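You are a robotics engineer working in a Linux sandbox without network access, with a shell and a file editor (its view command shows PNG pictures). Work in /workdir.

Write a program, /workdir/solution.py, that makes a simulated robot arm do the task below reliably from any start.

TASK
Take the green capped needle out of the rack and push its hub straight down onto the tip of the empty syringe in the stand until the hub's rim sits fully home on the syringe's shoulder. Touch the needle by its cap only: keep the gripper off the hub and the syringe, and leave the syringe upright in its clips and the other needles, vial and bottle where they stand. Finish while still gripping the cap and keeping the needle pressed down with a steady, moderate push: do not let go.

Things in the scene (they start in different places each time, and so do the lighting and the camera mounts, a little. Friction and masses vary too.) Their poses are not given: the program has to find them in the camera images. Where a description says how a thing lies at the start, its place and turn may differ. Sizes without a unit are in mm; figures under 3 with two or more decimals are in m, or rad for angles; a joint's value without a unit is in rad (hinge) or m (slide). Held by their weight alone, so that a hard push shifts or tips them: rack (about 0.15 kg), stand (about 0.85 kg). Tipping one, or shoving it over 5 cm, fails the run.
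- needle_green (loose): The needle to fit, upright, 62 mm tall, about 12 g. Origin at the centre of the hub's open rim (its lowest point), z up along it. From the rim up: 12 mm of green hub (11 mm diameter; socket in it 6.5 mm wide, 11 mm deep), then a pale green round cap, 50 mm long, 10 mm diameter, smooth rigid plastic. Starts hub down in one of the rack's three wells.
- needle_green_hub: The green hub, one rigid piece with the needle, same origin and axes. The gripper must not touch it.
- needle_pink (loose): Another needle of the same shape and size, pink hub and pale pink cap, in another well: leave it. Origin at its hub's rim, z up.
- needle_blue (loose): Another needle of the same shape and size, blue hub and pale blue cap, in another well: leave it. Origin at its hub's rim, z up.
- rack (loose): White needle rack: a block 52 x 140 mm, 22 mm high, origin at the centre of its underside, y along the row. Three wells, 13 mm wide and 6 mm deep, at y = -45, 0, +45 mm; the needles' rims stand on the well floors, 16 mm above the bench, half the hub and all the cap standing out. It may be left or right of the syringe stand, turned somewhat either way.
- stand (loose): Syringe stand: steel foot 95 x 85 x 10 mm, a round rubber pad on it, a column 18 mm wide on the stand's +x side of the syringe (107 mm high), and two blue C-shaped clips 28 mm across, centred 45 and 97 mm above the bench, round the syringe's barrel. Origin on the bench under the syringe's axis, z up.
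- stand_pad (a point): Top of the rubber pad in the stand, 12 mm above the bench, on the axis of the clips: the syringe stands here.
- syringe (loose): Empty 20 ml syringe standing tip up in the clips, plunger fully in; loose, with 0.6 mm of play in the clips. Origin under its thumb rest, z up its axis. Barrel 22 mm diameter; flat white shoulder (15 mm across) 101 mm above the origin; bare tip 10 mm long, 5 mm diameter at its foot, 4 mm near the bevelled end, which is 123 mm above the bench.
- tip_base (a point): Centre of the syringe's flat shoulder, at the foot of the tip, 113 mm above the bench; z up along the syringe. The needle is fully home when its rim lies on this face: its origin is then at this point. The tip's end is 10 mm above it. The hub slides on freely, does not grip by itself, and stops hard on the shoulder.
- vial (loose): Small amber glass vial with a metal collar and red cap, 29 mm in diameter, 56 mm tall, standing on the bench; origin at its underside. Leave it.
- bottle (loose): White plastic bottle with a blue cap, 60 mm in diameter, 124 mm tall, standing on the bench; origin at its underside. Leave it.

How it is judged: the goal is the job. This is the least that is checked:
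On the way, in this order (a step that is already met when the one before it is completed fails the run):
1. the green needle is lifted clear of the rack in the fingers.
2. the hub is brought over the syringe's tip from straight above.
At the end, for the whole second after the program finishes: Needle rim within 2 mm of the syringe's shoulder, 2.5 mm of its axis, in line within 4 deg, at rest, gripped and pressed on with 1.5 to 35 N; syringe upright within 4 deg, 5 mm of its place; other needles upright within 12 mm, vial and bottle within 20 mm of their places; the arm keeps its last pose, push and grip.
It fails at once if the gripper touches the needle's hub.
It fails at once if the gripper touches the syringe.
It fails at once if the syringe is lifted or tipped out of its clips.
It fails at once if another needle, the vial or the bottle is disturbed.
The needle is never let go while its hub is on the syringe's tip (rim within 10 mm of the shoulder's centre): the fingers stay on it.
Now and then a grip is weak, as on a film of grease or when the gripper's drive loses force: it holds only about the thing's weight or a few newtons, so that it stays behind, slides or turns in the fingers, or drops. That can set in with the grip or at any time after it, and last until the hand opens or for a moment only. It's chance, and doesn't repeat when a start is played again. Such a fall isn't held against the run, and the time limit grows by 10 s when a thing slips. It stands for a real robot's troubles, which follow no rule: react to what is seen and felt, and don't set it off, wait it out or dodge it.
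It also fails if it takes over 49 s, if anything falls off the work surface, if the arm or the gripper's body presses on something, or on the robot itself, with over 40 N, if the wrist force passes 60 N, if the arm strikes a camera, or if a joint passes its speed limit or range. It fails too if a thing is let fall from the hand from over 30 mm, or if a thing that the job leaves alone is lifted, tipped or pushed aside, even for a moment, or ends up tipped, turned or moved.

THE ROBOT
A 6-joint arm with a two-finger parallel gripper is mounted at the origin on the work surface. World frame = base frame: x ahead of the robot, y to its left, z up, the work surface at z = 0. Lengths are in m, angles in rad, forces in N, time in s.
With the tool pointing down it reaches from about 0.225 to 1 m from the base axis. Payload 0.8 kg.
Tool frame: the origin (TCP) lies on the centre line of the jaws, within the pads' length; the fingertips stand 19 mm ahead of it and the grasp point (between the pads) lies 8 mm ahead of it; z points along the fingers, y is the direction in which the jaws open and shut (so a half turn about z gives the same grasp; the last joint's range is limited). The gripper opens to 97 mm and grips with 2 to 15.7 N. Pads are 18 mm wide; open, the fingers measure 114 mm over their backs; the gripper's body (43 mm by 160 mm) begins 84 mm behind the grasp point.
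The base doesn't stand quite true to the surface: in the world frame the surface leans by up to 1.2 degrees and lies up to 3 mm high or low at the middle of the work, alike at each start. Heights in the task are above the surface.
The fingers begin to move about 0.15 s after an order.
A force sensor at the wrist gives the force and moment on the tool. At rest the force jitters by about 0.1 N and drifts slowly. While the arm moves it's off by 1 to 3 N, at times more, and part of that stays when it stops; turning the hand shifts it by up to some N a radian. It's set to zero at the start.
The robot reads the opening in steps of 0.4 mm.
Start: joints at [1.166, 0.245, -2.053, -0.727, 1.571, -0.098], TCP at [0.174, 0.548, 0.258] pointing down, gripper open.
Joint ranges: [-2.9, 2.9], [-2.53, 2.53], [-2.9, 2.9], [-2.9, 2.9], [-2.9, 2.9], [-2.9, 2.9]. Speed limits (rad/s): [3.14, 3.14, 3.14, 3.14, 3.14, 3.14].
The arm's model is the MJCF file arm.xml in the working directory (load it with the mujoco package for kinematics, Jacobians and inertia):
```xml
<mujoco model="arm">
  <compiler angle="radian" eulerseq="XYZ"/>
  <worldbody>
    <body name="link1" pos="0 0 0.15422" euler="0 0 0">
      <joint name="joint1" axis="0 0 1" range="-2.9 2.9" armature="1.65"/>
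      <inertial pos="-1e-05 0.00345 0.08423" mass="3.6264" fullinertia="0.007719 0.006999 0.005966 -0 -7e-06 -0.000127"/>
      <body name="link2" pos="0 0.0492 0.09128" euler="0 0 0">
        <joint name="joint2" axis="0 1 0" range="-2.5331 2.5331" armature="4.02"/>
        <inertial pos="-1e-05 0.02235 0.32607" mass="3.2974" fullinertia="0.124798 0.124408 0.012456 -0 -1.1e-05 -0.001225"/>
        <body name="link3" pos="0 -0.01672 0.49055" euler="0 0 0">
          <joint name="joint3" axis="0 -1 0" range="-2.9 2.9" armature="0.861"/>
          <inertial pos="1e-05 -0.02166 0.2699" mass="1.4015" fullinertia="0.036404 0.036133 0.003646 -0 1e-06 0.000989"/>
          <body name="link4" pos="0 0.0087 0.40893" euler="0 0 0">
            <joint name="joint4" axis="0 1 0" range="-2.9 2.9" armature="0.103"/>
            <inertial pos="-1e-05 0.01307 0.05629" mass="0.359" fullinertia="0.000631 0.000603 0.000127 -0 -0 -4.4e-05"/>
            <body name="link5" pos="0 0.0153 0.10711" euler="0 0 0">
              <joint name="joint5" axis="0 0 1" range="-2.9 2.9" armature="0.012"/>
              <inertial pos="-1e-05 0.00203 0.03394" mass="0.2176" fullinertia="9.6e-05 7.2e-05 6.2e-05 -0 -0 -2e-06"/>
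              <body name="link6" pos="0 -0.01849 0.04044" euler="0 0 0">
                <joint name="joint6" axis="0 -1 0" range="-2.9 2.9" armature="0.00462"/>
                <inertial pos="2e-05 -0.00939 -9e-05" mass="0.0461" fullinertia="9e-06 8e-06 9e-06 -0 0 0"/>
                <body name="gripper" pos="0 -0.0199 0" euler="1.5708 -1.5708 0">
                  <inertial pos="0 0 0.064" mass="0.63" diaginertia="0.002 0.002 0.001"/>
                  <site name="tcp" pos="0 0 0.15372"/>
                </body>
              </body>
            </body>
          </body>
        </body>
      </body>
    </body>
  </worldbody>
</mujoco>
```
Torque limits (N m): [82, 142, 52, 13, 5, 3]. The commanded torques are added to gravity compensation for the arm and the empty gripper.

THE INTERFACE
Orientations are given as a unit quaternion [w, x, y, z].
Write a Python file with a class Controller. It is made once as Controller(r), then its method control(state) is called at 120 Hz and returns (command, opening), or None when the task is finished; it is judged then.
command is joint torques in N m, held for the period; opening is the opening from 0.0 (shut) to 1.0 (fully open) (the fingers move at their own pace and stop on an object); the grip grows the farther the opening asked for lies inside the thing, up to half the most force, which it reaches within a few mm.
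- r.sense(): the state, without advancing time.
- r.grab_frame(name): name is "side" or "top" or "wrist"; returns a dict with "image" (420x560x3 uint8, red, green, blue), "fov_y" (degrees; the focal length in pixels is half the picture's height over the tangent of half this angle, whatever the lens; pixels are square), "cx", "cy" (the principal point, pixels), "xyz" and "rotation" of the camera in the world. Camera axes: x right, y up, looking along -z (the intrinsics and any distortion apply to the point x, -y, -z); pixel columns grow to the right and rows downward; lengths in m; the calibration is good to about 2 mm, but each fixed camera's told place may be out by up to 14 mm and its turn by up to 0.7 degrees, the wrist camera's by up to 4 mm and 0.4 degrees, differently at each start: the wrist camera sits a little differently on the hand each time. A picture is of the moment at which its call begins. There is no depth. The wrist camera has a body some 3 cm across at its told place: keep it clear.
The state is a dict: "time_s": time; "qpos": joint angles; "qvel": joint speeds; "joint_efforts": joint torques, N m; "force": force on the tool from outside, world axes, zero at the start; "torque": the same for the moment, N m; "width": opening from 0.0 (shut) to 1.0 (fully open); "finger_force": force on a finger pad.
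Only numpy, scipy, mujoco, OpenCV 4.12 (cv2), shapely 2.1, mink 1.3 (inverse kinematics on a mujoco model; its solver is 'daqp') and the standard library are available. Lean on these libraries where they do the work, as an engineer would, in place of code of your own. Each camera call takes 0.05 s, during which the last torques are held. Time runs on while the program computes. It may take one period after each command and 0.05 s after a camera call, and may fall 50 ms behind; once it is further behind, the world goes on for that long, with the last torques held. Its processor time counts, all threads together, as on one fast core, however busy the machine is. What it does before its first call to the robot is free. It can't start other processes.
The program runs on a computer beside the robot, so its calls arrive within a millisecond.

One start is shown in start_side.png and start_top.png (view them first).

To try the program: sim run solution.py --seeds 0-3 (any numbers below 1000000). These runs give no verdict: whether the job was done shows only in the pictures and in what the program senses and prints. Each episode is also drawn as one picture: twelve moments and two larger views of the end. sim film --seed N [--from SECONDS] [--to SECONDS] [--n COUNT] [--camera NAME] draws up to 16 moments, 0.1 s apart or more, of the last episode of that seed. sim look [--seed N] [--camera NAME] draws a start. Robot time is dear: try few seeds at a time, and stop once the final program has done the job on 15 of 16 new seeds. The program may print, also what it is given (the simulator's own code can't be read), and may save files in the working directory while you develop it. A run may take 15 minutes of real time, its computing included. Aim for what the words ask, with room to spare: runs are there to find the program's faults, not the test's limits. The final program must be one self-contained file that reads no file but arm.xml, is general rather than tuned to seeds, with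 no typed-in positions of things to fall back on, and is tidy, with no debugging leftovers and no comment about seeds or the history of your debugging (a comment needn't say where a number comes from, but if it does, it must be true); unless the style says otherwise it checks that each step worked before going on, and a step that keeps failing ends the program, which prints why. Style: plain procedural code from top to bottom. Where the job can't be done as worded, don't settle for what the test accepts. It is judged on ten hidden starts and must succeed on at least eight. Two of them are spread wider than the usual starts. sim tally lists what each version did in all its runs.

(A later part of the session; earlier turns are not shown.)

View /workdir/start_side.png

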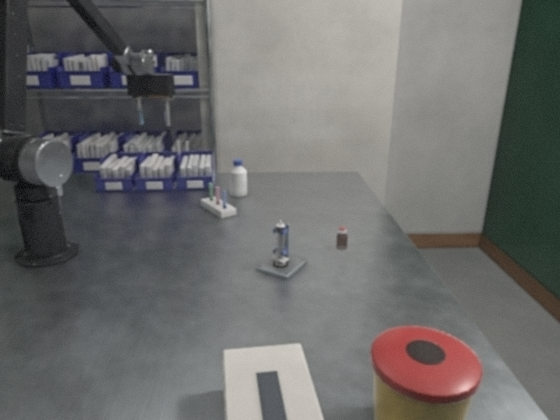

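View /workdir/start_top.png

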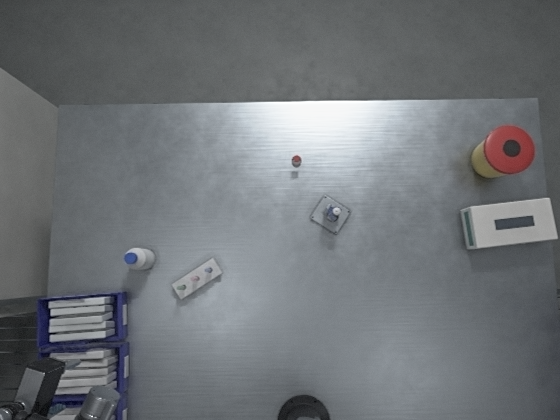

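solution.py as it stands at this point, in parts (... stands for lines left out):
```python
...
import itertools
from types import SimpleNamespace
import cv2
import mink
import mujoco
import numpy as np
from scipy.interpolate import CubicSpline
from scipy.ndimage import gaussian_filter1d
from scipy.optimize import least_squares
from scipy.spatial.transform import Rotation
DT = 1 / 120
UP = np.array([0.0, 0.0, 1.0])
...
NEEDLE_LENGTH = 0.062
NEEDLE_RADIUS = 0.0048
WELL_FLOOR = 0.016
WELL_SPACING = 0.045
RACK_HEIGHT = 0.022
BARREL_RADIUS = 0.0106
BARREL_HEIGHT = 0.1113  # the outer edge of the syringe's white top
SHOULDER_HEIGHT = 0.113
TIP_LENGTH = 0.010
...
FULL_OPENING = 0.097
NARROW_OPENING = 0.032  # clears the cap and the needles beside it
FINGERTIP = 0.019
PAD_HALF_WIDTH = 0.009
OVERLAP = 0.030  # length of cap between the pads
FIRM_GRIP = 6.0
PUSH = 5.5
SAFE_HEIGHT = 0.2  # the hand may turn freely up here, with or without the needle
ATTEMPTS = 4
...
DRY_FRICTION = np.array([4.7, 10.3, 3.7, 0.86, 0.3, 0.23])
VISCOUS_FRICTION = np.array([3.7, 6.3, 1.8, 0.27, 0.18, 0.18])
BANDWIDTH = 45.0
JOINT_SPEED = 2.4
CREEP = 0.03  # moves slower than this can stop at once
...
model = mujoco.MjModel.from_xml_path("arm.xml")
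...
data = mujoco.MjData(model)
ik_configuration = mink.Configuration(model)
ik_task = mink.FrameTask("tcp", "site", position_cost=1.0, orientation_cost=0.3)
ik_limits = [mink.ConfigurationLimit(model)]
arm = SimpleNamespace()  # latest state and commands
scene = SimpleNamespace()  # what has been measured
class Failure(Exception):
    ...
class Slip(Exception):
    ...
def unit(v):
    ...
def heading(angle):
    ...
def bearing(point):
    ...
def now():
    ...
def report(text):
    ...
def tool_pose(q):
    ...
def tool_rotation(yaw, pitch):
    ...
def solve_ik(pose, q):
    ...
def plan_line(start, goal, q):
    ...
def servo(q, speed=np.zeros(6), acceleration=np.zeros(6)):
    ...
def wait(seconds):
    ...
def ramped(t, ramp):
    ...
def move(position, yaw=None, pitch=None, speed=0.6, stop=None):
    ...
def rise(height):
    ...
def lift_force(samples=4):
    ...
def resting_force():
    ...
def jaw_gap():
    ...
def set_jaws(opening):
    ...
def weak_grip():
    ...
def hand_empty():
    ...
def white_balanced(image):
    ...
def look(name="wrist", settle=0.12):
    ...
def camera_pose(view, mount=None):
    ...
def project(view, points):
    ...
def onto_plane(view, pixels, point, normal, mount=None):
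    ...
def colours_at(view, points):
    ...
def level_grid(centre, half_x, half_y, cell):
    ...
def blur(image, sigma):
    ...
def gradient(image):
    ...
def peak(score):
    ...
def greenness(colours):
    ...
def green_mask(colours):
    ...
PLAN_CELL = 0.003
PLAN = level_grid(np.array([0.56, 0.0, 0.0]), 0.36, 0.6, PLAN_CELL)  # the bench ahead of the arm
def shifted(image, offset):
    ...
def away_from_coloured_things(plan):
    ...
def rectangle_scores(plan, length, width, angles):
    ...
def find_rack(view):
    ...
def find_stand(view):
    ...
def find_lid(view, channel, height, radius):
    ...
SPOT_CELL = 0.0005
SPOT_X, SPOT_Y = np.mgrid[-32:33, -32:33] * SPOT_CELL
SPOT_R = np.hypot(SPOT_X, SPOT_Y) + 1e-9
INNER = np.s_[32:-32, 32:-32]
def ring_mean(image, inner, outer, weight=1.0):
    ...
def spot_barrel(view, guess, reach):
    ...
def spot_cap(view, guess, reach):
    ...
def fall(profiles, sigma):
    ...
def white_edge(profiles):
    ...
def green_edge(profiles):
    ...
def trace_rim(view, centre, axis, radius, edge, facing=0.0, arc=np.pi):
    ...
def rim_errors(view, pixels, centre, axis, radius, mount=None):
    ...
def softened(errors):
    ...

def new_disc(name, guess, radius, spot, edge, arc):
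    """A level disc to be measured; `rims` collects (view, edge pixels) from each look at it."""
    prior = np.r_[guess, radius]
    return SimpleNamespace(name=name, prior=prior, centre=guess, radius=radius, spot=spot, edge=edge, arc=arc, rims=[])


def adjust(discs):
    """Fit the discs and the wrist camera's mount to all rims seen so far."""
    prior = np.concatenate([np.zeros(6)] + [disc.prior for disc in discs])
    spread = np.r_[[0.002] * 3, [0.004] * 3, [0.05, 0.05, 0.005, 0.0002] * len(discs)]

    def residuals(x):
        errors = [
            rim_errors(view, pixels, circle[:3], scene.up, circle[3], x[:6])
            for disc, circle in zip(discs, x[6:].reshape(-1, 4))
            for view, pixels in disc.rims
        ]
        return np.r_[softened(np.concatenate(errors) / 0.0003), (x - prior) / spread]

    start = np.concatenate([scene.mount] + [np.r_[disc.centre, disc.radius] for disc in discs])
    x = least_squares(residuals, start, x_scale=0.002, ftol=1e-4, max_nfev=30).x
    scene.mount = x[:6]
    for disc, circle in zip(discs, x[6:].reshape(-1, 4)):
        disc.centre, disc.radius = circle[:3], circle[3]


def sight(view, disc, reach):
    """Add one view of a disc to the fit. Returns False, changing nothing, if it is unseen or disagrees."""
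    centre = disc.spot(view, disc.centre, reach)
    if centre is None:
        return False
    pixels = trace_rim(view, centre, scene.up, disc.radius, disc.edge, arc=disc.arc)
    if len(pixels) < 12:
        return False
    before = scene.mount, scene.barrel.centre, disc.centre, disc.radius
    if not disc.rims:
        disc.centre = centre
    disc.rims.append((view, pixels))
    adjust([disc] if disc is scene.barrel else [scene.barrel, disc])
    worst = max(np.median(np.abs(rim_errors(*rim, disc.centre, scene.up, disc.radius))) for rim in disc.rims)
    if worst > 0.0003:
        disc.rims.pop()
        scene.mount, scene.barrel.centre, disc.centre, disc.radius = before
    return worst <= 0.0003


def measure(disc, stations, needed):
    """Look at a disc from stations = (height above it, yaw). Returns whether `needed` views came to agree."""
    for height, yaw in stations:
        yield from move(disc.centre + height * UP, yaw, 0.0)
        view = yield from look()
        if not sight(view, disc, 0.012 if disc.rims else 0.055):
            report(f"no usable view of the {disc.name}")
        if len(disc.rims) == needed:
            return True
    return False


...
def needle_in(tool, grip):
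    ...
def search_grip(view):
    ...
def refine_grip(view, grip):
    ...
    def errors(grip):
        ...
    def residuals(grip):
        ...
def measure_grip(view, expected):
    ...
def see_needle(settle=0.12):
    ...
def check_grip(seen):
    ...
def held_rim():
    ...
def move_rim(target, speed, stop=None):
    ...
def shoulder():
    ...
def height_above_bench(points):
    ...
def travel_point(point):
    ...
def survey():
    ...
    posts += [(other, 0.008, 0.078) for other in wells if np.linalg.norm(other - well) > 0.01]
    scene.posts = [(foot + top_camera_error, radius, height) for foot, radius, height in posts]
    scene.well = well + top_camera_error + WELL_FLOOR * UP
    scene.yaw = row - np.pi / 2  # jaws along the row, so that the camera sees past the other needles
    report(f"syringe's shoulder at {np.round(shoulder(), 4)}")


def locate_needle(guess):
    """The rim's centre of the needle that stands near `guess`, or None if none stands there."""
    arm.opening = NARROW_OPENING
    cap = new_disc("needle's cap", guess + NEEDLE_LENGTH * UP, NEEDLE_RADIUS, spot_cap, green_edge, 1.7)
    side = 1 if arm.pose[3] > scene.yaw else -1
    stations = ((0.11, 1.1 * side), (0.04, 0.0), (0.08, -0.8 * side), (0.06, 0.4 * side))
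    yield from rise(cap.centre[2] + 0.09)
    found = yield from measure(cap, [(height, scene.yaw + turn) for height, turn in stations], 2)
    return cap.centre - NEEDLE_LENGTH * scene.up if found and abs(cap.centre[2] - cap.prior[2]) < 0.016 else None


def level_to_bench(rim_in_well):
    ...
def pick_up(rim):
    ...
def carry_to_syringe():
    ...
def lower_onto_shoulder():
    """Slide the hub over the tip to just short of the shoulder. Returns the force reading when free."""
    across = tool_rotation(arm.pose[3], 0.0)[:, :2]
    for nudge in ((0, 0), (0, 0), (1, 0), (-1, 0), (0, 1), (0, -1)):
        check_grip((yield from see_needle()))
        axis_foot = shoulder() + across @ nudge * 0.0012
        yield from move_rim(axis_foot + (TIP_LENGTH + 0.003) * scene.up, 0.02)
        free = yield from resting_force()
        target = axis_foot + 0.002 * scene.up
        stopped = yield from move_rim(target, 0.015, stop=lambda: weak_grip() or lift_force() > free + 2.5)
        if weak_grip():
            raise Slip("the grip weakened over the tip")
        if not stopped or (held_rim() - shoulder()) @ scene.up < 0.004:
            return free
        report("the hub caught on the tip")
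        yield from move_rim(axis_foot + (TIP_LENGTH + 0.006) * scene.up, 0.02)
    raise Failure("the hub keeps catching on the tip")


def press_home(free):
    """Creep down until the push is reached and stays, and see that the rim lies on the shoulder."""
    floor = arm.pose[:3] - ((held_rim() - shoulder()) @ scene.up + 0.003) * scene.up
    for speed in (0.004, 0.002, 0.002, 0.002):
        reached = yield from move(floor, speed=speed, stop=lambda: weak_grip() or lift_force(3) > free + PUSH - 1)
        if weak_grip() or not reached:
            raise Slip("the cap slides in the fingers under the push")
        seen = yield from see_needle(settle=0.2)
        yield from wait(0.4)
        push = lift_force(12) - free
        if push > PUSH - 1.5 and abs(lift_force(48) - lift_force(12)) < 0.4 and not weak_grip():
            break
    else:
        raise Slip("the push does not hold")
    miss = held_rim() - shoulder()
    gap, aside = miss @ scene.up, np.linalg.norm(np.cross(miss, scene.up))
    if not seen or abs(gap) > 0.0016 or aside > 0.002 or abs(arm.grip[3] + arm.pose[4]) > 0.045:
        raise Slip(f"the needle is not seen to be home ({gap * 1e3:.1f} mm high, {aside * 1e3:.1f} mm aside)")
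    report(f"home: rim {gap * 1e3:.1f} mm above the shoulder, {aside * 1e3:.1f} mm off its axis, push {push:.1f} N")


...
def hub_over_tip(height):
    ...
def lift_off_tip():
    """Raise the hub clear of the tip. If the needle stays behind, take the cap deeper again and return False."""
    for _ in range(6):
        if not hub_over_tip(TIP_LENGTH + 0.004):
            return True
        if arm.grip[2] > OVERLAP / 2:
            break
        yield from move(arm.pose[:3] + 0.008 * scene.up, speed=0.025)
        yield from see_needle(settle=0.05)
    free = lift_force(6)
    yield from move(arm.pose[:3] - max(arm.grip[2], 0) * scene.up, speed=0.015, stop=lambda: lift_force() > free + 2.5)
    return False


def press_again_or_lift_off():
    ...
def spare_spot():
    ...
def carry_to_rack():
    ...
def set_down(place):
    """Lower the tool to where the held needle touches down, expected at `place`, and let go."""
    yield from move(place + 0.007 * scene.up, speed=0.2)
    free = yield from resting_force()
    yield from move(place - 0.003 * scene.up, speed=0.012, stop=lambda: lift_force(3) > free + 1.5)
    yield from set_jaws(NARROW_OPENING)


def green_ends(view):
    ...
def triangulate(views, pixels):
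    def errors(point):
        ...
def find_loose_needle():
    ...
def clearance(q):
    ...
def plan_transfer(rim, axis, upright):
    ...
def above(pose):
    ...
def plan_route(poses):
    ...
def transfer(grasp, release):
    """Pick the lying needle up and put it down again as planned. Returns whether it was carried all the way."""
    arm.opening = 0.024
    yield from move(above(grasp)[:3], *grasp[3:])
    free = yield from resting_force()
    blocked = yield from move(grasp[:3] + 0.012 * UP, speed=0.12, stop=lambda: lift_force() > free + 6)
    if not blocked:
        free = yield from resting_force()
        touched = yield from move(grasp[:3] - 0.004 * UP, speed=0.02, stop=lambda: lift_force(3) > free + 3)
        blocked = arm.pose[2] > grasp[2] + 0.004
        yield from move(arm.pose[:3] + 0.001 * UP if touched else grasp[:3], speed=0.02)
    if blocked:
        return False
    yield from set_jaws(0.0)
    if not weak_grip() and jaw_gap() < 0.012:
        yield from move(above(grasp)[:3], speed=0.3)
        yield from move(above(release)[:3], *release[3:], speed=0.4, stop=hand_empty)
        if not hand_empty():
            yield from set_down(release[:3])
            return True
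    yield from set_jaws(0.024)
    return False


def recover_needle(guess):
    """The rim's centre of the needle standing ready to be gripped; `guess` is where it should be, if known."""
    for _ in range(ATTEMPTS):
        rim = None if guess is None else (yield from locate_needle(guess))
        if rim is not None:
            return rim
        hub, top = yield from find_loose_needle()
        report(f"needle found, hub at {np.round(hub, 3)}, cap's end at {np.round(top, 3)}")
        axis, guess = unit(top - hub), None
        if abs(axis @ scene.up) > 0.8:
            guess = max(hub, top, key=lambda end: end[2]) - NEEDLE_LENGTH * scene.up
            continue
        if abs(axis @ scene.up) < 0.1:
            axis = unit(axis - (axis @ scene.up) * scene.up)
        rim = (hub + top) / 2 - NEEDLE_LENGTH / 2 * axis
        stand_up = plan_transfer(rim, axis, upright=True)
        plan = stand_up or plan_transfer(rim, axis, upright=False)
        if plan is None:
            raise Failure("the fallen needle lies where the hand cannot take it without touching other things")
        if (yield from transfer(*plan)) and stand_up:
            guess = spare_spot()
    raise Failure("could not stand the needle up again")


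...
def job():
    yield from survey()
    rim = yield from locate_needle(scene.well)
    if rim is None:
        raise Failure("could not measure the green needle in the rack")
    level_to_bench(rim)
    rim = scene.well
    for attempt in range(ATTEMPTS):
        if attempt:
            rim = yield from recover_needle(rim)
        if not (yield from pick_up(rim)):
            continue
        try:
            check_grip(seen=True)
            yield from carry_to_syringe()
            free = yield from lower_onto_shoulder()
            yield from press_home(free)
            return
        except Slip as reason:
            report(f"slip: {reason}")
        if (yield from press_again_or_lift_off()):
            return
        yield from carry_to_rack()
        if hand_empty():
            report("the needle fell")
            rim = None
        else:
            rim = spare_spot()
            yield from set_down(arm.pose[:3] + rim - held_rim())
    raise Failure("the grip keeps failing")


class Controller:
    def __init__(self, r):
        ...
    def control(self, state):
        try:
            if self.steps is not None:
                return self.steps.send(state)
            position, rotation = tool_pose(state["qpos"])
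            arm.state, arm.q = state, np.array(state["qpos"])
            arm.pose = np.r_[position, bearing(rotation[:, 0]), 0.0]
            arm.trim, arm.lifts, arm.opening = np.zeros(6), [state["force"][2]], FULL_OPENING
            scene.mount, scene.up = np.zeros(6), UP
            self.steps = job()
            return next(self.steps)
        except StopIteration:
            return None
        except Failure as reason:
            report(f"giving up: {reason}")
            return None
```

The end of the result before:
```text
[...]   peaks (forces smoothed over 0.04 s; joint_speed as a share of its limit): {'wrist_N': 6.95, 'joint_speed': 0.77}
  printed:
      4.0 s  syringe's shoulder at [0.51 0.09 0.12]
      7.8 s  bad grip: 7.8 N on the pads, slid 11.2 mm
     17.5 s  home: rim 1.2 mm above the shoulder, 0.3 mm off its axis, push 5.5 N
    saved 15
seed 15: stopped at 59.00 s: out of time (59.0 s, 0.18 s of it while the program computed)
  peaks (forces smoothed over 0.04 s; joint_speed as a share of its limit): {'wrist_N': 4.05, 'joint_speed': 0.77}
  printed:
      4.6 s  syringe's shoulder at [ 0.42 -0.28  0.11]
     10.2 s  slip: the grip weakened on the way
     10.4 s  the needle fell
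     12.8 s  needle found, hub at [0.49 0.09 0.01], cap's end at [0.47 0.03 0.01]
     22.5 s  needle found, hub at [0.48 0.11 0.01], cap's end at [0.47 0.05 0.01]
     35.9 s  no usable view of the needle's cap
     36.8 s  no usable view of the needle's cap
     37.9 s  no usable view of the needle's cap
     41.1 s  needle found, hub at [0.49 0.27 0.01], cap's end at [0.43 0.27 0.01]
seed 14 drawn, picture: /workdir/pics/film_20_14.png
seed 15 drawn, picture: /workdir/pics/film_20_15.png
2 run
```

```bash
cd /workdir; sim film --seed 15 --from 15 --to 22 --n 12 --camera wrist; sim film --seed 15 --from 26 --to 36 --n 16 --camera wrist; ls d; python - <<'E'
import pickle,numpy as np
np.set_printoptions(precision=1,suppress=True,linewidth=200)
FR,L,sc=pickle.load(open('d/run14.pkl','rb'))
for l in L[(L[:,0]>12)&(L[:,0]<39)][::45]: print(round(l[0],2),l[1:4]*1e3,l[7:10],round(l[10]*97,1),round(l[11],1),l[12:18])
E
```

```text
picture: /workdir/pics/part_0_15.png
picture: /workdir/pics/part_1_15.png
cal0.pkl
cal1.pkl
cal2.pkl
cal3.pkl
cal4.pkl
p0.pkl
p1.pkl
run0.pkl
run1.pkl
run10.pkl
run11.pkl
run12.pkl
run13.pkl
run14.pkl
run15.pkl
run2.pkl
run3.pkl
run4.pkl
run5.pkl
run6.pkl
run7.pkl
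run8.pkl
run9.pkl
12.01 [401.1 222.7 214.9] [ 0.4 -0.5  0.4] 31.8 0.0 [ 0.4  0.1 -2.4 -0.9  1.6 -0.1]
12.53 [392.  242.4 215. ] [-0.6  0.5 -0.3] 31.8 0.0 [ 0.4  0.1 -2.4 -0.9  1.6 -0. ]
12.91 [405.5 229.3 209.9] [0.7 2.8 2.1] 24.2 0.0 [ 0.3  0.2 -2.2 -0.6  1.7  0.4]
13.28 [429.1 206.4 200.9] [ 0.3 -0.6 -0.9] 23.9 0.0 [ 0.1  0.2 -2.2 -0.5  2.1  0.9]
13.66 [431.5 204.  200. ] [-0.1  0.7  0.5] 23.9 0.0 [ 0.1  0.2 -2.2 -0.5  2.2  0.9]
14.03 [431.5 204.  182.7] [0.5 0.6 0.7] 23.9 0.0 [ 0.1  0.3 -2.2 -0.6  2.2  0.9]
14.41 [431.5 204.  137.9] [-0.1 -0.1  0.2] 23.9 0.0 [ 0.1  0.4 -2.3 -0.7  2.2  0.9]
14.78 [431.5 204.1  92.9] [-0.7  0.6  0.9] 23.9 0.0 [ 0.1  0.5 -2.3 -0.8  2.2  0.9]
15.16 [431.5 204.   49.8] [-1.   1.5 -0.4] 23.9 0.0 [ 0.1  0.6 -2.3 -0.9  2.2  0.9]
15.53 [431.6 204.1  41.6] [0.3 0.5 0.4] 23.9 0.0 [ 0.1  0.6 -2.3 -1.   2.2  0.9]
15.91 [431.5 204.   36.7] [-0.2  0.8  0.1] 23.9 0.0 [ 0.1  0.6 -2.3 -1.   2.2  0.9]
16.28 [431.5 204.1  29.2] [0.1 0.4 0.7] 23.9 0.0 [ 0.1  0.7 -2.3 -1.   2.2  0.9]
16.66 [431.6 204.1  26.7] [0.3 0.8 0.5] 23.9 0.0 [ 0.1  0.7 -2.3 -1.   2.2  0.9]
17.03 [431.6 204.1  26.7] [0.2 0.5 0.5] 9.4 7.8 [ 0.1  0.7 -2.3 -1.   2.2  0.9]
17.41 [431.4 204.   60.7] [-1.7  0.9  0.6] 9.4 7.8 [ 0.1  0.6 -2.3 -0.9  2.2  0.9]
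17.78 [431.5 204.  169.5] [-2.1 -0.3  0.6] 9.4 7.8 [ 0.1  0.3 -2.3 -0.6  2.2  0.9]
18.16 [431.5 203.5 200.2] [0.6 1.  0.3] 9.4 7.8 [ 0.1  0.2 -2.2 -0.5  2.2  0.9]
18.53 [392.5 121.5 200. ] [-0.2  1.   0.9] 9.4 7.8 [-0.1  0.1 -2.3 -0.4  2.1  0.7]
18.91 [353.9  40.  200. ] [-0.4  0.1  0.5] 9.4 7.8 [-0.3  0.1 -2.4 -0.3  2.   0.6]
19.28 [353.7  39.5 178.4] [-0.1  0.7  0.2] 9.4 7.8 [-0.3  0.1 -2.4 -0.3  2.   0.6]
19.66 [353.7  39.4 104.5] [-0.1  0.6  1.7] 9.4 7.8 [-0.3  0.3 -2.5 -0.6  2.   0.6]
20.03 [353.7  39.4  37.8] [0.1 2.3 0.7] 9.4 7.8 [-0.3  0.5 -2.5 -0.8  2.   0.6]
20.41 [353.8  39.3  30.7] [0.2 0.8 0.7] 9.4 7.8 [-0.3  0.5 -2.5 -0.9  2.   0.6]
20.78 [353.8  39.4  27.1] [0.4 0.5 0.2] 9.4 7.8 [-0.3  0.6 -2.5 -0.9  2.   0.6]
21.16 [353.8  39.4  23.9] [-0.2  0.6  1.3] 9.4 7.8 [-0.3  0.6 -2.5 -0.9  2.   0.6]
21.53 [353.8  39.4  23.9] [0.1 0.5 0.3] 31.8 0.0 [-0.3  0.6 -2.5 -0.9  2.   0.6]
21.91 [353.8  39.4  87. ] [1.4 1.  0.1] 31.8 0.0 [-0.3  0.4 -2.5 -0.7  2.   0.6]
22.28 [353.7  39.4 196.8] [-0.6  0.9  0.5] 31.8 0.0 [-0.3  0.1 -2.4 -0.3  2.   0.6]
22.66 [353.7  39.5 209.9] [ 0.5  0.8 -1. ] 31.8 0.0 [-0.2  0.  -2.3 -0.3  1.9  0.5]
23.03 [353.7  39.4 266.1] [-0.   1.6  1.1] 31.8 0.0 [-0.1 -0.2 -2.4 -0.5  1.6  0. ]
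23.41 [353.8  39.4 280. ] [-0.2  0.2  0.2] 31.8 0.0 [-0.1 -0.2 -2.5 -0.7  1.6 -0.2]
23.83 [342.3  11.1 235.8] [-0.2  0.2 -0.4] 31.8 0.0 [-0.1 -0.2 -2.6 -0.8  1.6 -0.3]
24.26 [336.9  -2.2 215. ] [-0.2  0.4  0.1] 31.8 0.0 [-0.2 -0.1 -2.6 -0.9  1.6 -0.3]
24.63 [328.9  67.6 214.9] [-0.2  0.8  1.3] 31.8 0.0 [ 0.  -0.1 -2.6 -0.9  1.6 -0.1]
25.06 [326.9  87.2 215. ] [-0.8  0.5 -0.2] 31.8 0.0 [ 0.1 -0.1 -2.6 -0.9  1.6 -0. ]
25.43 [332.3  76.4 210. ] [-0.9 -1.1  0.4] 24.2 0.0 [ 0.1 -0.1 -2.7 -1.2  1.5  0.3]
25.81 [341.8  57.9 201.3] [-0.5  0.9  0.6] 23.9 0.0 [ 0.2  0.1 -2.8 -1.5  1.2  1.1]
26.18 [343.   55.3 200. ] [0.1 0.8 0.4] 23.9 0.0 [ 0.2  0.1 -2.8 -1.5  1.1  1.2]
26.56 [342.9  55.3 186.8] [ 1.2  0.1 -0.1] 23.9 0.0 [ 0.2  0.2 -2.8 -1.6  1.1  1.2]
26.93 [343.   55.3 142.5] [ 0.6 -0.2  1.2] 23.9 0.0 [ 0.2  0.4 -2.8 -1.9  1.1  1.2]
27.31 [342.8  55.2  97.6] [0.6 0.1 0.7] 23.9 0.0 [ 0.2  0.7 -2.8 -2.2  1.1  1.2]
27.68 [342.9  55.3  53. ] [-0.5  0.3  0.3] 23.9 0.0 [ 0.2  1.  -2.8 -2.4  1.1  1.2]
28.06 [342.9  55.3  39.2] [0.2 0.4 0.2] 23.9 0.0 [ 0.2  1.  -2.8 -2.4  1.1  1.2]
28.43 [342.9  55.3  35.7] [0.4 0.4 0.6] 23.9 0.0 [ 0.2  1.  -2.8 -2.4  1.1  1.2]
28.81 [343.   55.3  28.2] [0.  0.4 0.6] 23.9 0.0 [ 0.2  1.1 -2.8 -2.5  1.1  1.2]
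29.18 [343.   55.3  24.8] [0.2 0.4 0.3] 23.9 0.0 [ 0.2  1.1 -2.8 -2.5  1.1  1.2]
29.56 [343.   55.3  24.8] [0.1 0.7 0.3] 9.4 7.9 [ 0.2  1.1 -2.8 -2.5  1.1  1.2]
29.93 [342.8  55.2  48.3] [ 1.4 -1.3 -0.7] 9.4 7.8 [ 0.2  1.  -2.8 -2.4  1.1  1.2]
30.31 [343.   55.3 155.2] [ 0.4  0.6 -0.9] 9.4 7.8 [ 0.2  0.4 -2.8 -1.8  1.1  1.2]
30.68 [342.9  55.3 200. ] [ 0.   0.7 -0. ] 9.4 7.8 [ 0.2  0.1 -2.8 -1.5  1.1  1.2]
31.06 [365.6  18.6 200. ] [-1.8 -0.5  2.4] 9.4 7.8 [-0.   0.1 -2.7 -1.3  1.4  0.9]
31.43 [421.  -71.7 200. ] [-0.4 -0.2  2. ] 9.4 7.8 [-0.4  0.1 -2.3 -0.5  1.7  0.3]
31.81 [ 473.5 -157.2  200. ] [ 1.3 -1.8 -0.6] 9.4 7.8 [-0.4  0.5 -1.7  0.3  1.6 -0. ]
32.18 [ 484.2 -174.5  199.1] [-0.3  0.5  1.1] 9.4 7.8 [-0.4  0.6 -1.6  0.5  1.5 -0. ]
32.56 [ 484.1 -174.6  142.6] [-0.3  1.   0.2] 9.4 7.8 [-0.4  0.7 -1.6  0.3  1.5 -0. ]
32.93 [ 484.1 -174.6   75.9] [-0.5  0.6  0. ] 9.4 7.8 [-0.4  0.8 -1.7  0.2  1.5 -0. ]
33.31 [ 484.2 -174.6   70.5] [0.  0.1 0.6] 9.4 7.8 [-0.4  0.8 -1.7  0.2  1.5 -0. ]
33.68 [ 484.1 -174.6   66.5] [-0.1  0.7  0.4] 9.4 7.8 [-0.4  0.8 -1.7  0.2  1.5 -0. ]
34.06 [ 484.1 -174.5   63.7] [0.4 0.5 4.4] 9.4 7.8 [-0.4  0.8 -1.7  0.2  1.5 -0. ]
34.43 [ 484.1 -174.6   63.7] [-0.1  0.7  0.6] 31.8 0.0 [-0.4  0.8 -1.7  0.2  1.5 -0. ]
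34.81 [ 484.1 -174.6  137.7] [ 1.8 -0.4  1.2] 31.8 0.0 [-0.4  0.7 -1.6  0.3  1.5 -0. ]
35.18 [ 484.4 -173.7  172.3] [-0.2  0.6 -0.4] 31.8 0.0 [-0.4  0.6 -1.6  0.4  1.5 -0. ]
35.56 [ 478.2 -171.7  179.7] [0.3 3.2 0.9] 31.8 0.0 [-0.4  0.4 -1.9 -0.1  1.3 -0.3]
35.93 [ 470.2 -167.9  190.2] [-1.2  0.   0.6] 31.8 0.0 [-0.4  0.2 -2.3 -0.9  1.5 -1. ]
36.31 [ 468.9 -167.3  191.9] [-0.4  0.5  0.3] 31.8 0.0 [-0.5  0.2 -2.3 -1.   1.6 -1.2]
36.73 [ 469.2 -167.7  168.9] [0.8 1.  0.6] 31.8 0.0 [-0.5  0.3 -2.3 -1.   1.6 -0.8]
37.11 [ 469.6 -168.4  125.4] [0.2 1.9 0.2] 31.8 0.0 [-0.5  0.4 -2.3 -1.2  1.6 -0.1]
37.53 [ 469.5 -168.3  121.1] [-0.3  0.7  0.7] 31.8 0.0 [-0.5  0.4 -2.3 -1.2  1.6 -0.1]
37.91 [ 469.6 -168.3   73.5] [ 0.2  0.4 -1.6] 31.8 0.0 [-0.5  0.5 -2.4 -1.3  1.6 -0.1]
38.28 [ 469.6 -168.3   71. ] [0.  0.5 0.4] 21.7 0.0 [-0.5  0.6 -2.4 -1.3  1.6 -0.1]
38.66 [ 469.3 -168.1   79.3] [-1.1  0.9  0.9] 9.8 7.8 [-0.5  0.5 -2.4 -1.3  1.6 -0.1]
```

View /workdir/pics/part_0_15.png

View /workdir/pics/part_1_15.png

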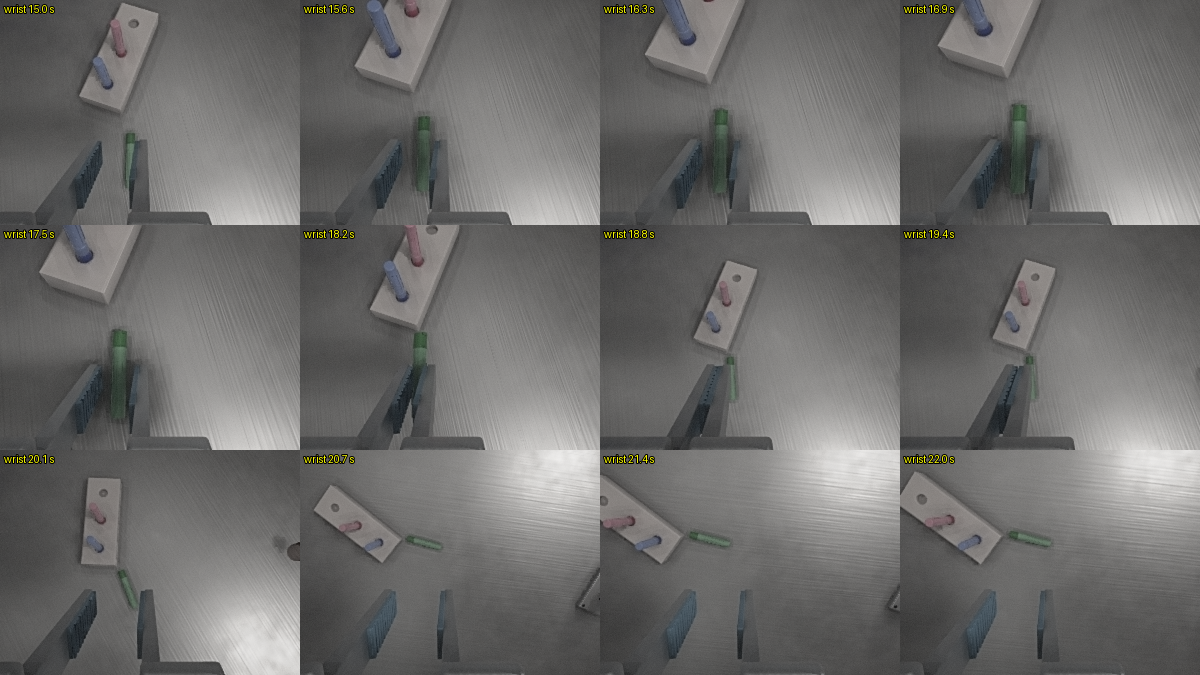

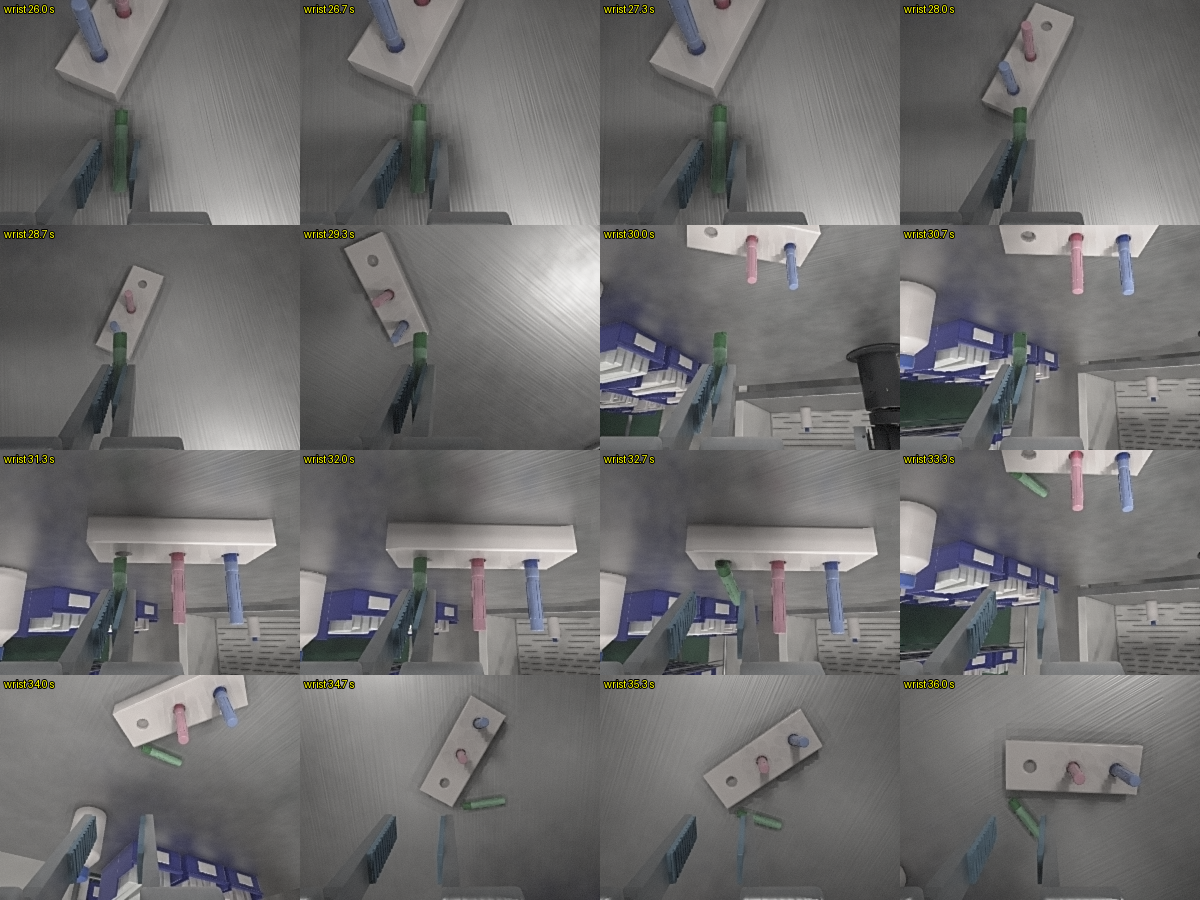

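```bash
cd /workdir; sim film --seed 15 --from 31.6 --to 32.7 --n 12 --camera wrist; python - <<'E'
import cv2,numpy as np
a=cv2.imread('pics/part_2_15.png'); print(a.shape)
h,w=225,300
cv2.imwrite('m.png',np.vstack([np.hstack([cv2.resize(a[r*h+55:r*h+185,c*w+80:c*w+200],None,fx=4,fy=4,interpolation=cv2.INTER_CUBIC) for c in range(4)]) for r in range(3)])*1)
E
```

View /workdir/m.png

```text
picture: /workdir/pics/part_2_15.png
(675, 1200, 3)
```

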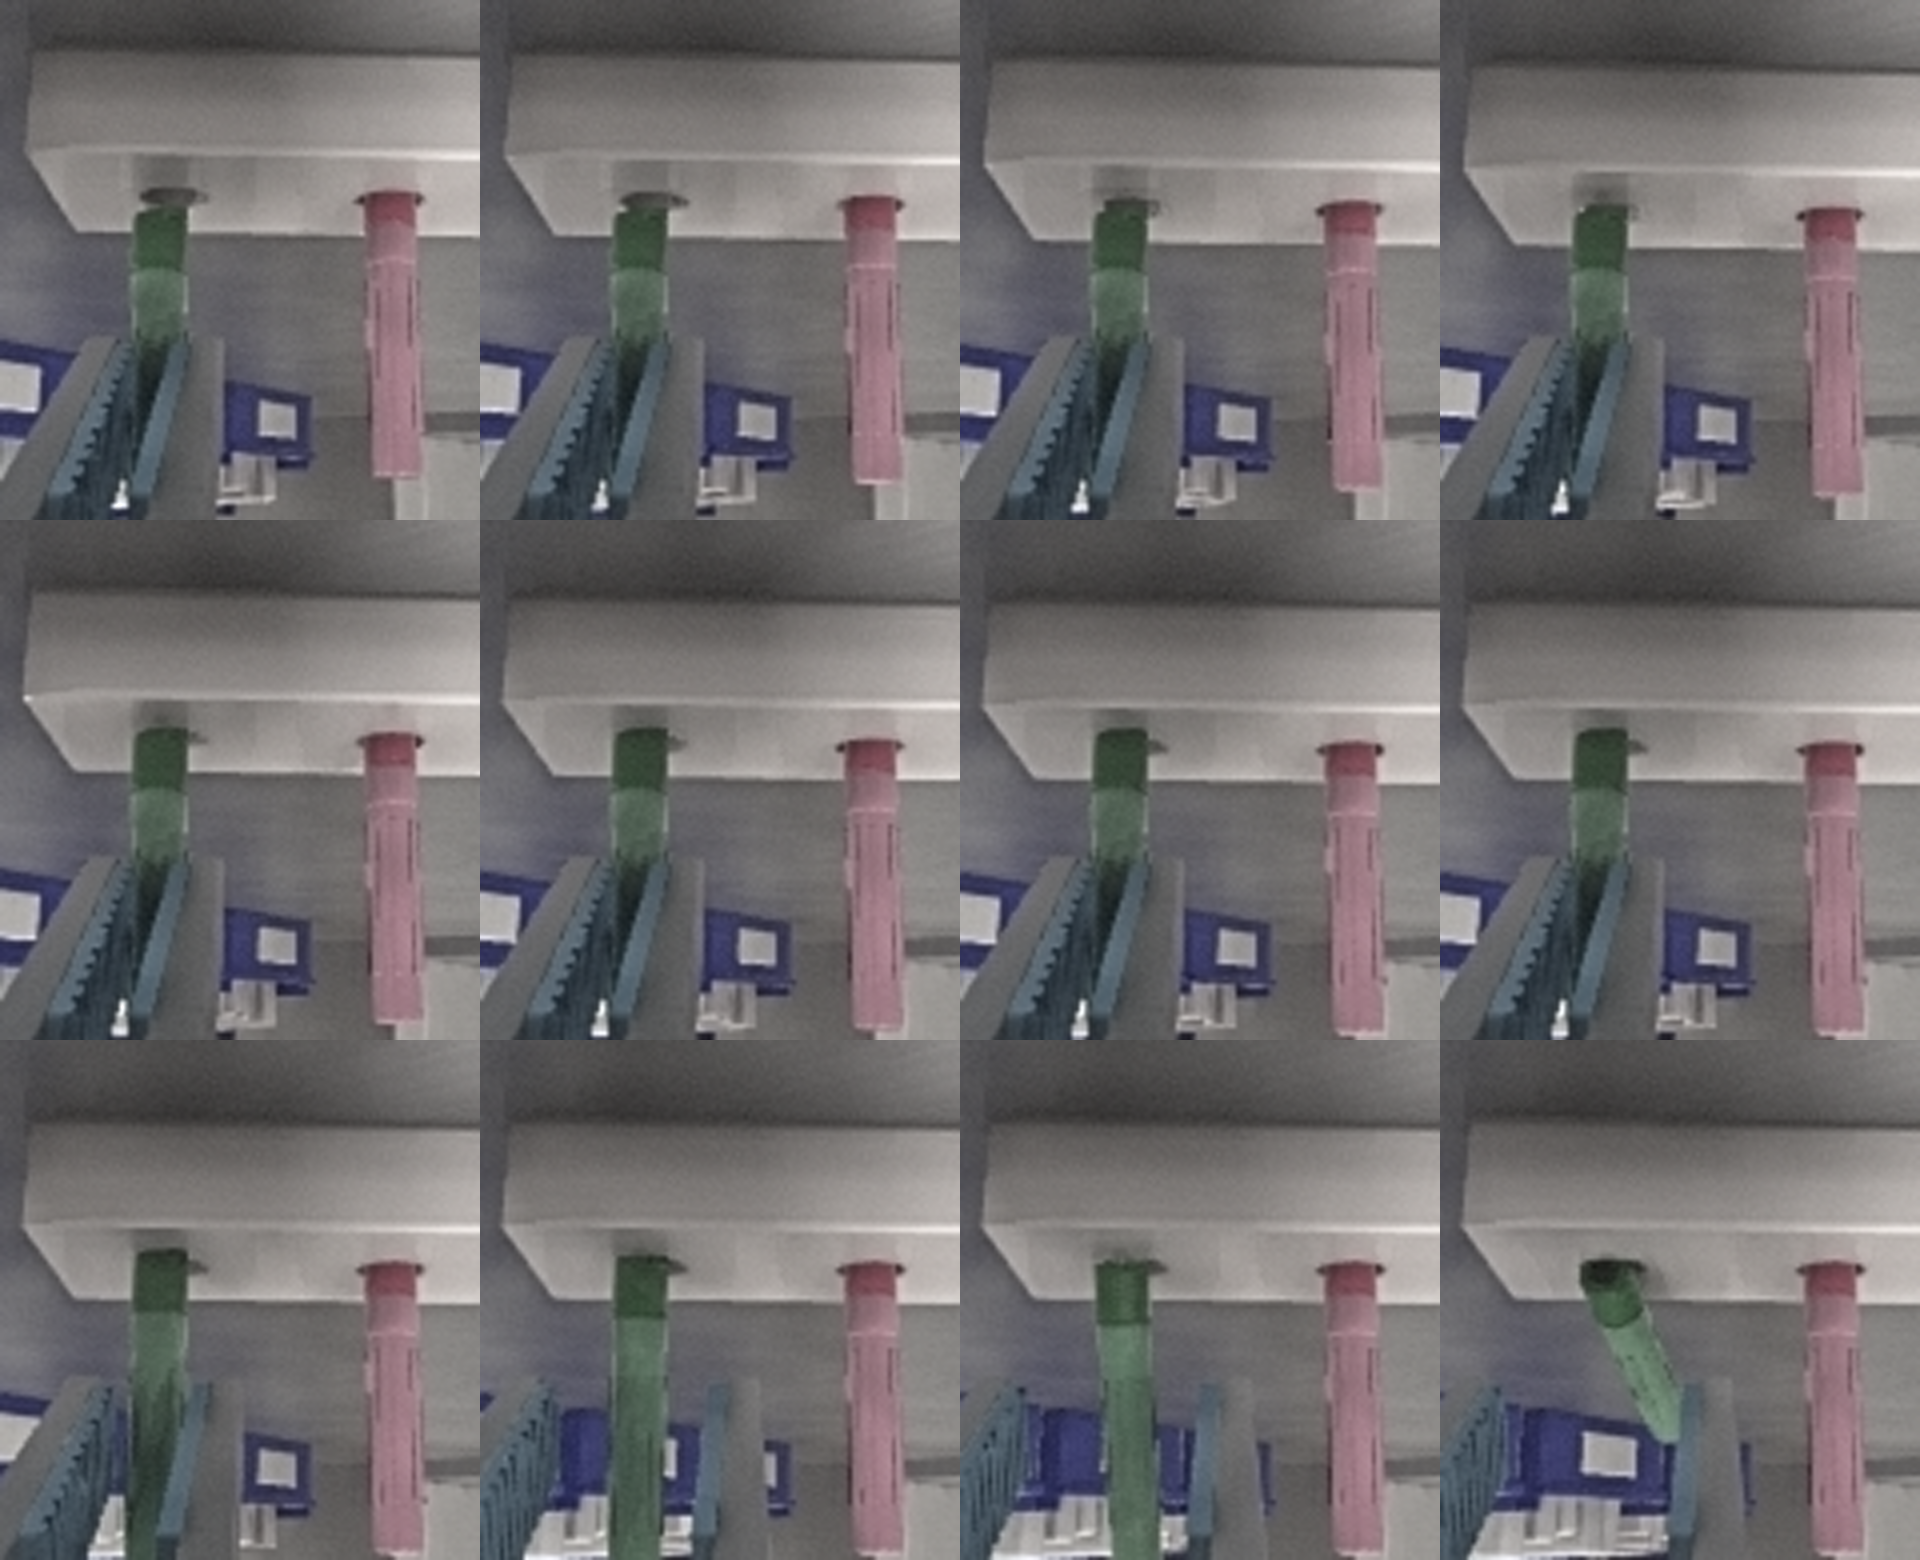

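```bash
cd /workdir; cat > t_find.py <<'E'
import solution as S,numpy as np,pickle,cv2,sys
from types import SimpleNamespace as N
np.set_printoptions(precision=1,suppress=True,linewidth=220)
I=[]
for n in sys.argv[1:]:
  FR,L,sc=pickle.load(open(f'd/run{n}.pkl','rb')); S.scene.mount=sc['mount']; S.scene.up=sc['up']; S.scene.barrel=N(centre=sc['barrel'])
  V=[f for f in FR[7:] if abs(f.tool[0][2]-.215)<.001]
  for a,b in zip(V[::2],V[1::2]):
    px=[]
    for f in (a,b):
        f.image=f.image.astype(np.float32); e=S.green_ends(f); px.append(e); x,y=np.round(e.mean(0)).astype(int)
        im=cv2.resize(f.image[y-55:y+55,x-55:x+55,::-1],None,fx=4,fy=4).clip(0,255).astype(np.uint8)
        for p,c in zip(e,((0,0,255),(255,0,0))): cv2.circle(im,tuple(np.round((p-[x-55,y-55]+.5)*4).astype(int)),3,c,-1)
        I.append(im)
    h,t=(S.triangulate((a,b),p) for p in zip(*px)); print(n,S.height_above_bench(np.array([h,t]))*1e3,np.linalg.norm(h-t)*1e3,sc['up']*1e3)
while len(I)%4: I.append(I[0]*0)
cv2.imwrite('m.png',np.vstack([np.hstack(I[k:k+4]) for k in range(0,len(I),4)]))
E
python t_find.py 12 13 14; python - <<'E'
import pickle,numpy as np
R=[pickle.load(open(f'd/cal{n}.pkl' if n<5 else f'd/run{n}.pkl','rb')) for n in range(16)]
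B=np.array([(r if isinstance(r,dict) else r[2])['barrel'] for r in R]); A=np.c_[B[:,:2]-[.55,0],np.ones(16)]
x=np.linalg.lstsq(A,B[:,2],rcond=None)[0]; print(x*1e3,((B[:,2]-A@x)*1e3).round(1))
E
```

View /workdir/m.png

```text
12 [ 8.9 35.8] 61.56949761131821 [ -0.1 -18.2 999.8]
13 [ 8.7 16.2] 62.09369236401052 [  0.4 -18.9 999.8]
14 [ 6.3 10.6] 62.12560744247227 [  0.4 -20.4 999.8]
14 [7.2 9. ] 62.31568304032159 [  0.4 -20.4 999.8]
[ -4.42076839  20.75093298 111.32963779] [-0.3  0.2  0.7 -0.  -2.1 -0.4 -2.7  1.7 -0.2  0.2  0.4  0.9  0.8  0.7
  0.2 -0.1]
```

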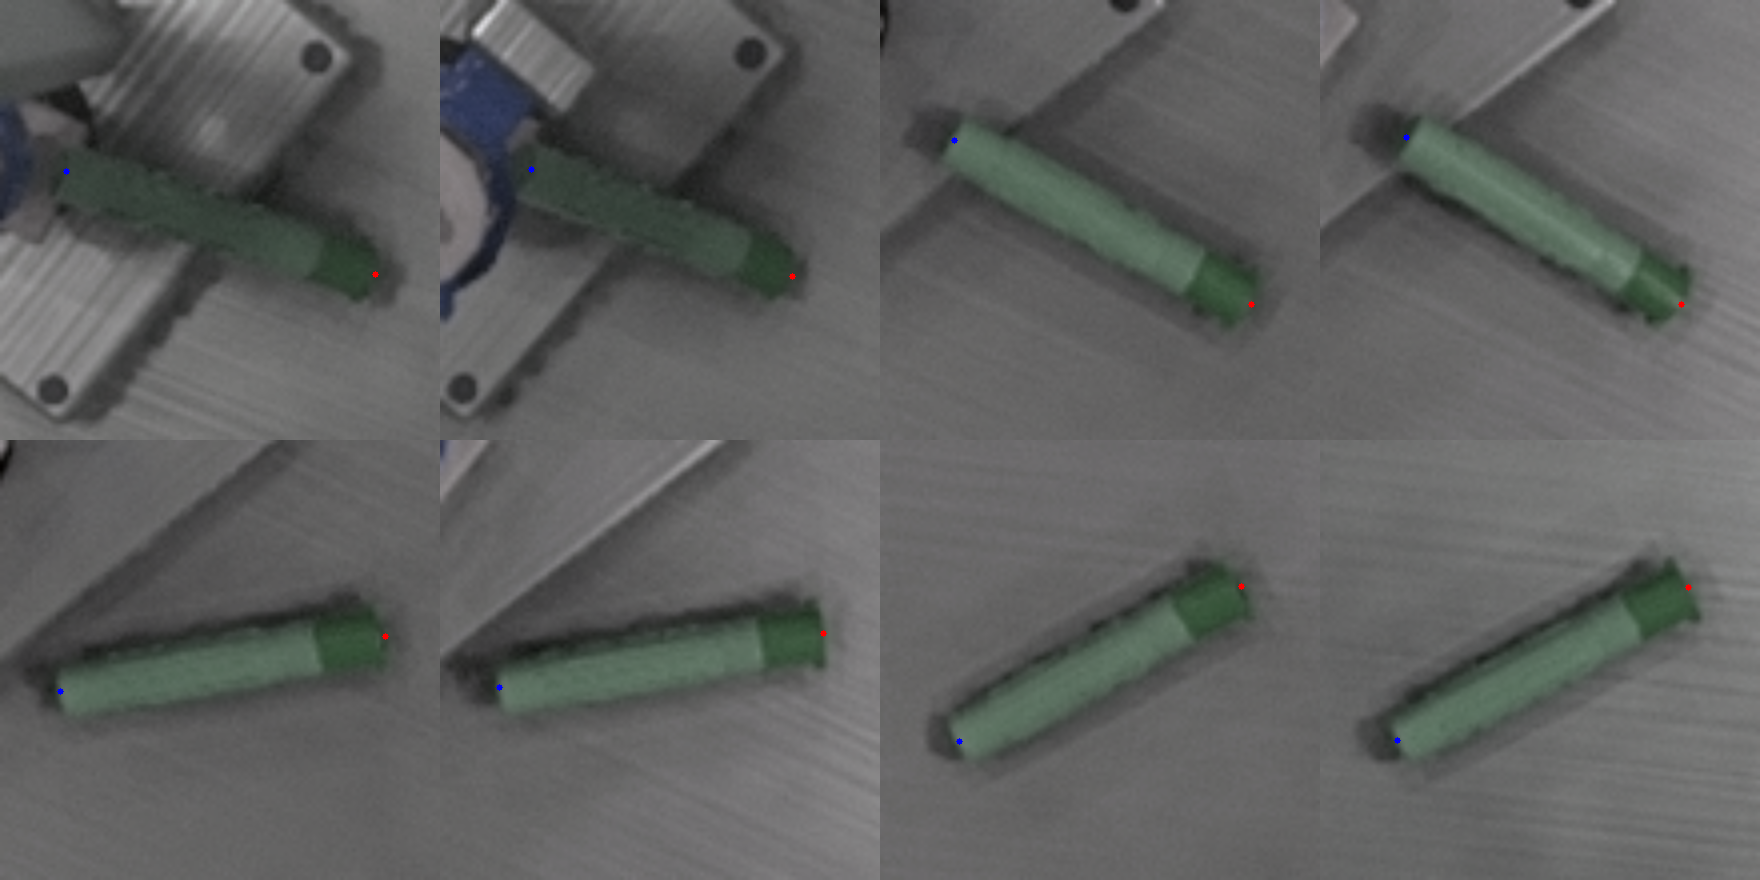

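```bash
cd /workdir; python - <<'E'
s=open('solution.py').read()
def rep(a,b):
    global s
    assert a in s,a
    s=s.replace(a,b)
rep('''        if abs(axis @ scene.up) < 0.1:
            axis = unit(axis - (axis @ scene.up) * scene.up)
        rim = (hub + top) / 2 - NEEDLE_LENGTH / 2 * axis
''','''        heights = height_above_bench(np.array([hub, top]))
        too_high = heights - 0.005 if heights.max() < 0.013 else (0.003, 0.003)  # the upper side makes the outline
        hub, top = hub - too_high[0] * scene.up, top - too_high[1] * scene.up
        axis = unit(top - hub)
        rim = (hub + top) / 2 - NEEDLE_LENGTH / 2 * axis
''')
rep('''        axis, guess = unit(top - hub), None
        if abs(axis @ scene.up) > 0.8:''','''        guess = None
        if abs(unit(top - hub) @ scene.up) > 0.8:''')
rep('''    free = yield from resting_force()
    blocked = yield from move(grasp[:3] + 0.012 * UP, speed=0.12, stop=lambda: lift_force() > free + 6)
''','''    free = lift_force(6)
    blocked = yield from move(grasp[:3] + 0.008 * UP, speed=0.2, stop=lambda: lift_force() > free + 6)
''')
rep("touched = yield from move(grasp[:3] - 0.004 * UP, speed=0.02","touched = yield from move(grasp[:3] - 0.005 * UP, speed=0.02")
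rep("arm.pose[:3] + 0.001 * UP if touched else grasp[:3]","arm.pose[:3] + 0.0005 * UP if touched else grasp[:3] - 0.002 * UP")
rep("yield from move(place + 0.007 * scene.up, speed=0.2)","yield from move(place + 0.007 * scene.up, speed=0.25)")
rep("yield from move(place - 0.003 * scene.up, speed=0.012","yield from move(place - 0.003 * scene.up, speed=0.015")
# keep every measured disc in the fit
rep('''    before = scene.mount, scene.barrel.centre, disc.centre, disc.radius
''','''    discs = scene.discs + [disc]
    mount, circles = scene.mount, [(each.centre, each.radius) for each in discs]
''')
rep("    adjust([disc] if disc is scene.barrel else [scene.barrel, disc])\n","    adjust(discs)\n")
rep('''        scene.mount, scene.barrel.centre, disc.centre, disc.radius = before
''','''        scene.mount = mount
        for each, circle in zip(discs, circles):
            each.centre, each.radius = circle
''')
rep('''        if len(disc.rims) == needed:
''','''        if len(disc.rims) == needed:
            scene.discs.append(disc)
''')
rep("scene.mount, scene.up = np.zeros(6), UP","scene.mount, scene.up, scene.discs = np.zeros(6), UP, []")
rep("def locate_needle(guess):","def locate_needle(guess, views):")
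rep('or None if none stands there."""','or None if it is not seen in so many views."""')
rep("for height, turn in stations], 2)","for height, turn in stations[:views]], 2)")
rep("locate_needle(guess))","locate_needle(guess, views=3))"); rep("locate_needle(scene.well)","locate_needle(scene.well, views=4)")
rep("abs(gap) > 0.0016","abs(gap) > 0.002")
open('solution.py','w').write(s)
E
(cat solution.py tail.py inj.py; echo "MODE='drop';WHERE=.5") > deve.py; (cat solution.py tail.py inj.py; echo "MODE='drop';WHERE=.25") > devd.py;  sim run deve.py --seeds 15; sim run devd.py --seeds 16
```

```text
seed 15: ran (32.42 s, 0.08 s of it while the program computed)
  peaks (forces smoothed over 0.04 s; joint_speed as a share of its limit): {'wrist_N': 5.84, 'joint_speed': 0.77}
  printed:
      4.5 s  syringe's shoulder at [ 0.42 -0.28  0.11]
     10.2 s  slip: the grip weakened on the way
     10.3 s  the needle fell
     12.7 s  needle found, hub at [0.49 0.09 0.01], cap's end at [0.47 0.03 0.01]
     31.1 s  home: rim 1.4 mm above the shoulder, 0.2 mm off its axis, push 5.2 N
    saved 16
seed 15 drawn, picture: /workdir/pics/film_21_15.png
1 run
seed 16: ran (44.47 s, 0.47 s of it while the program computed)
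  peaks (forces smoothed over 0.04 s; joint_speed as a share of its limit): {'wrist_N': 7.46, 'joint_speed': 0.77}
  printed:
      4.1 s  syringe's shoulder at [0.42 0.22 0.12]
     10.2 s  slip: the grip weakened on the way
     10.3 s  the needle fell
     12.5 s  needle found, hub at [0.43 0.11 0.01], cap's end at [0.44 0.18 0.01]
     23.9 s  needle found, hub at [ 0.35 -0.04  0.01], cap's end at [0.36 0.02 0.01]
     43.2 s  home: rim -0.0 mm above the shoulder, 0.4 mm off its axis, push 6.2 N
    saved 17
seed 16 drawn, picture: /workdir/pics/film_22_16.png
1 run
```

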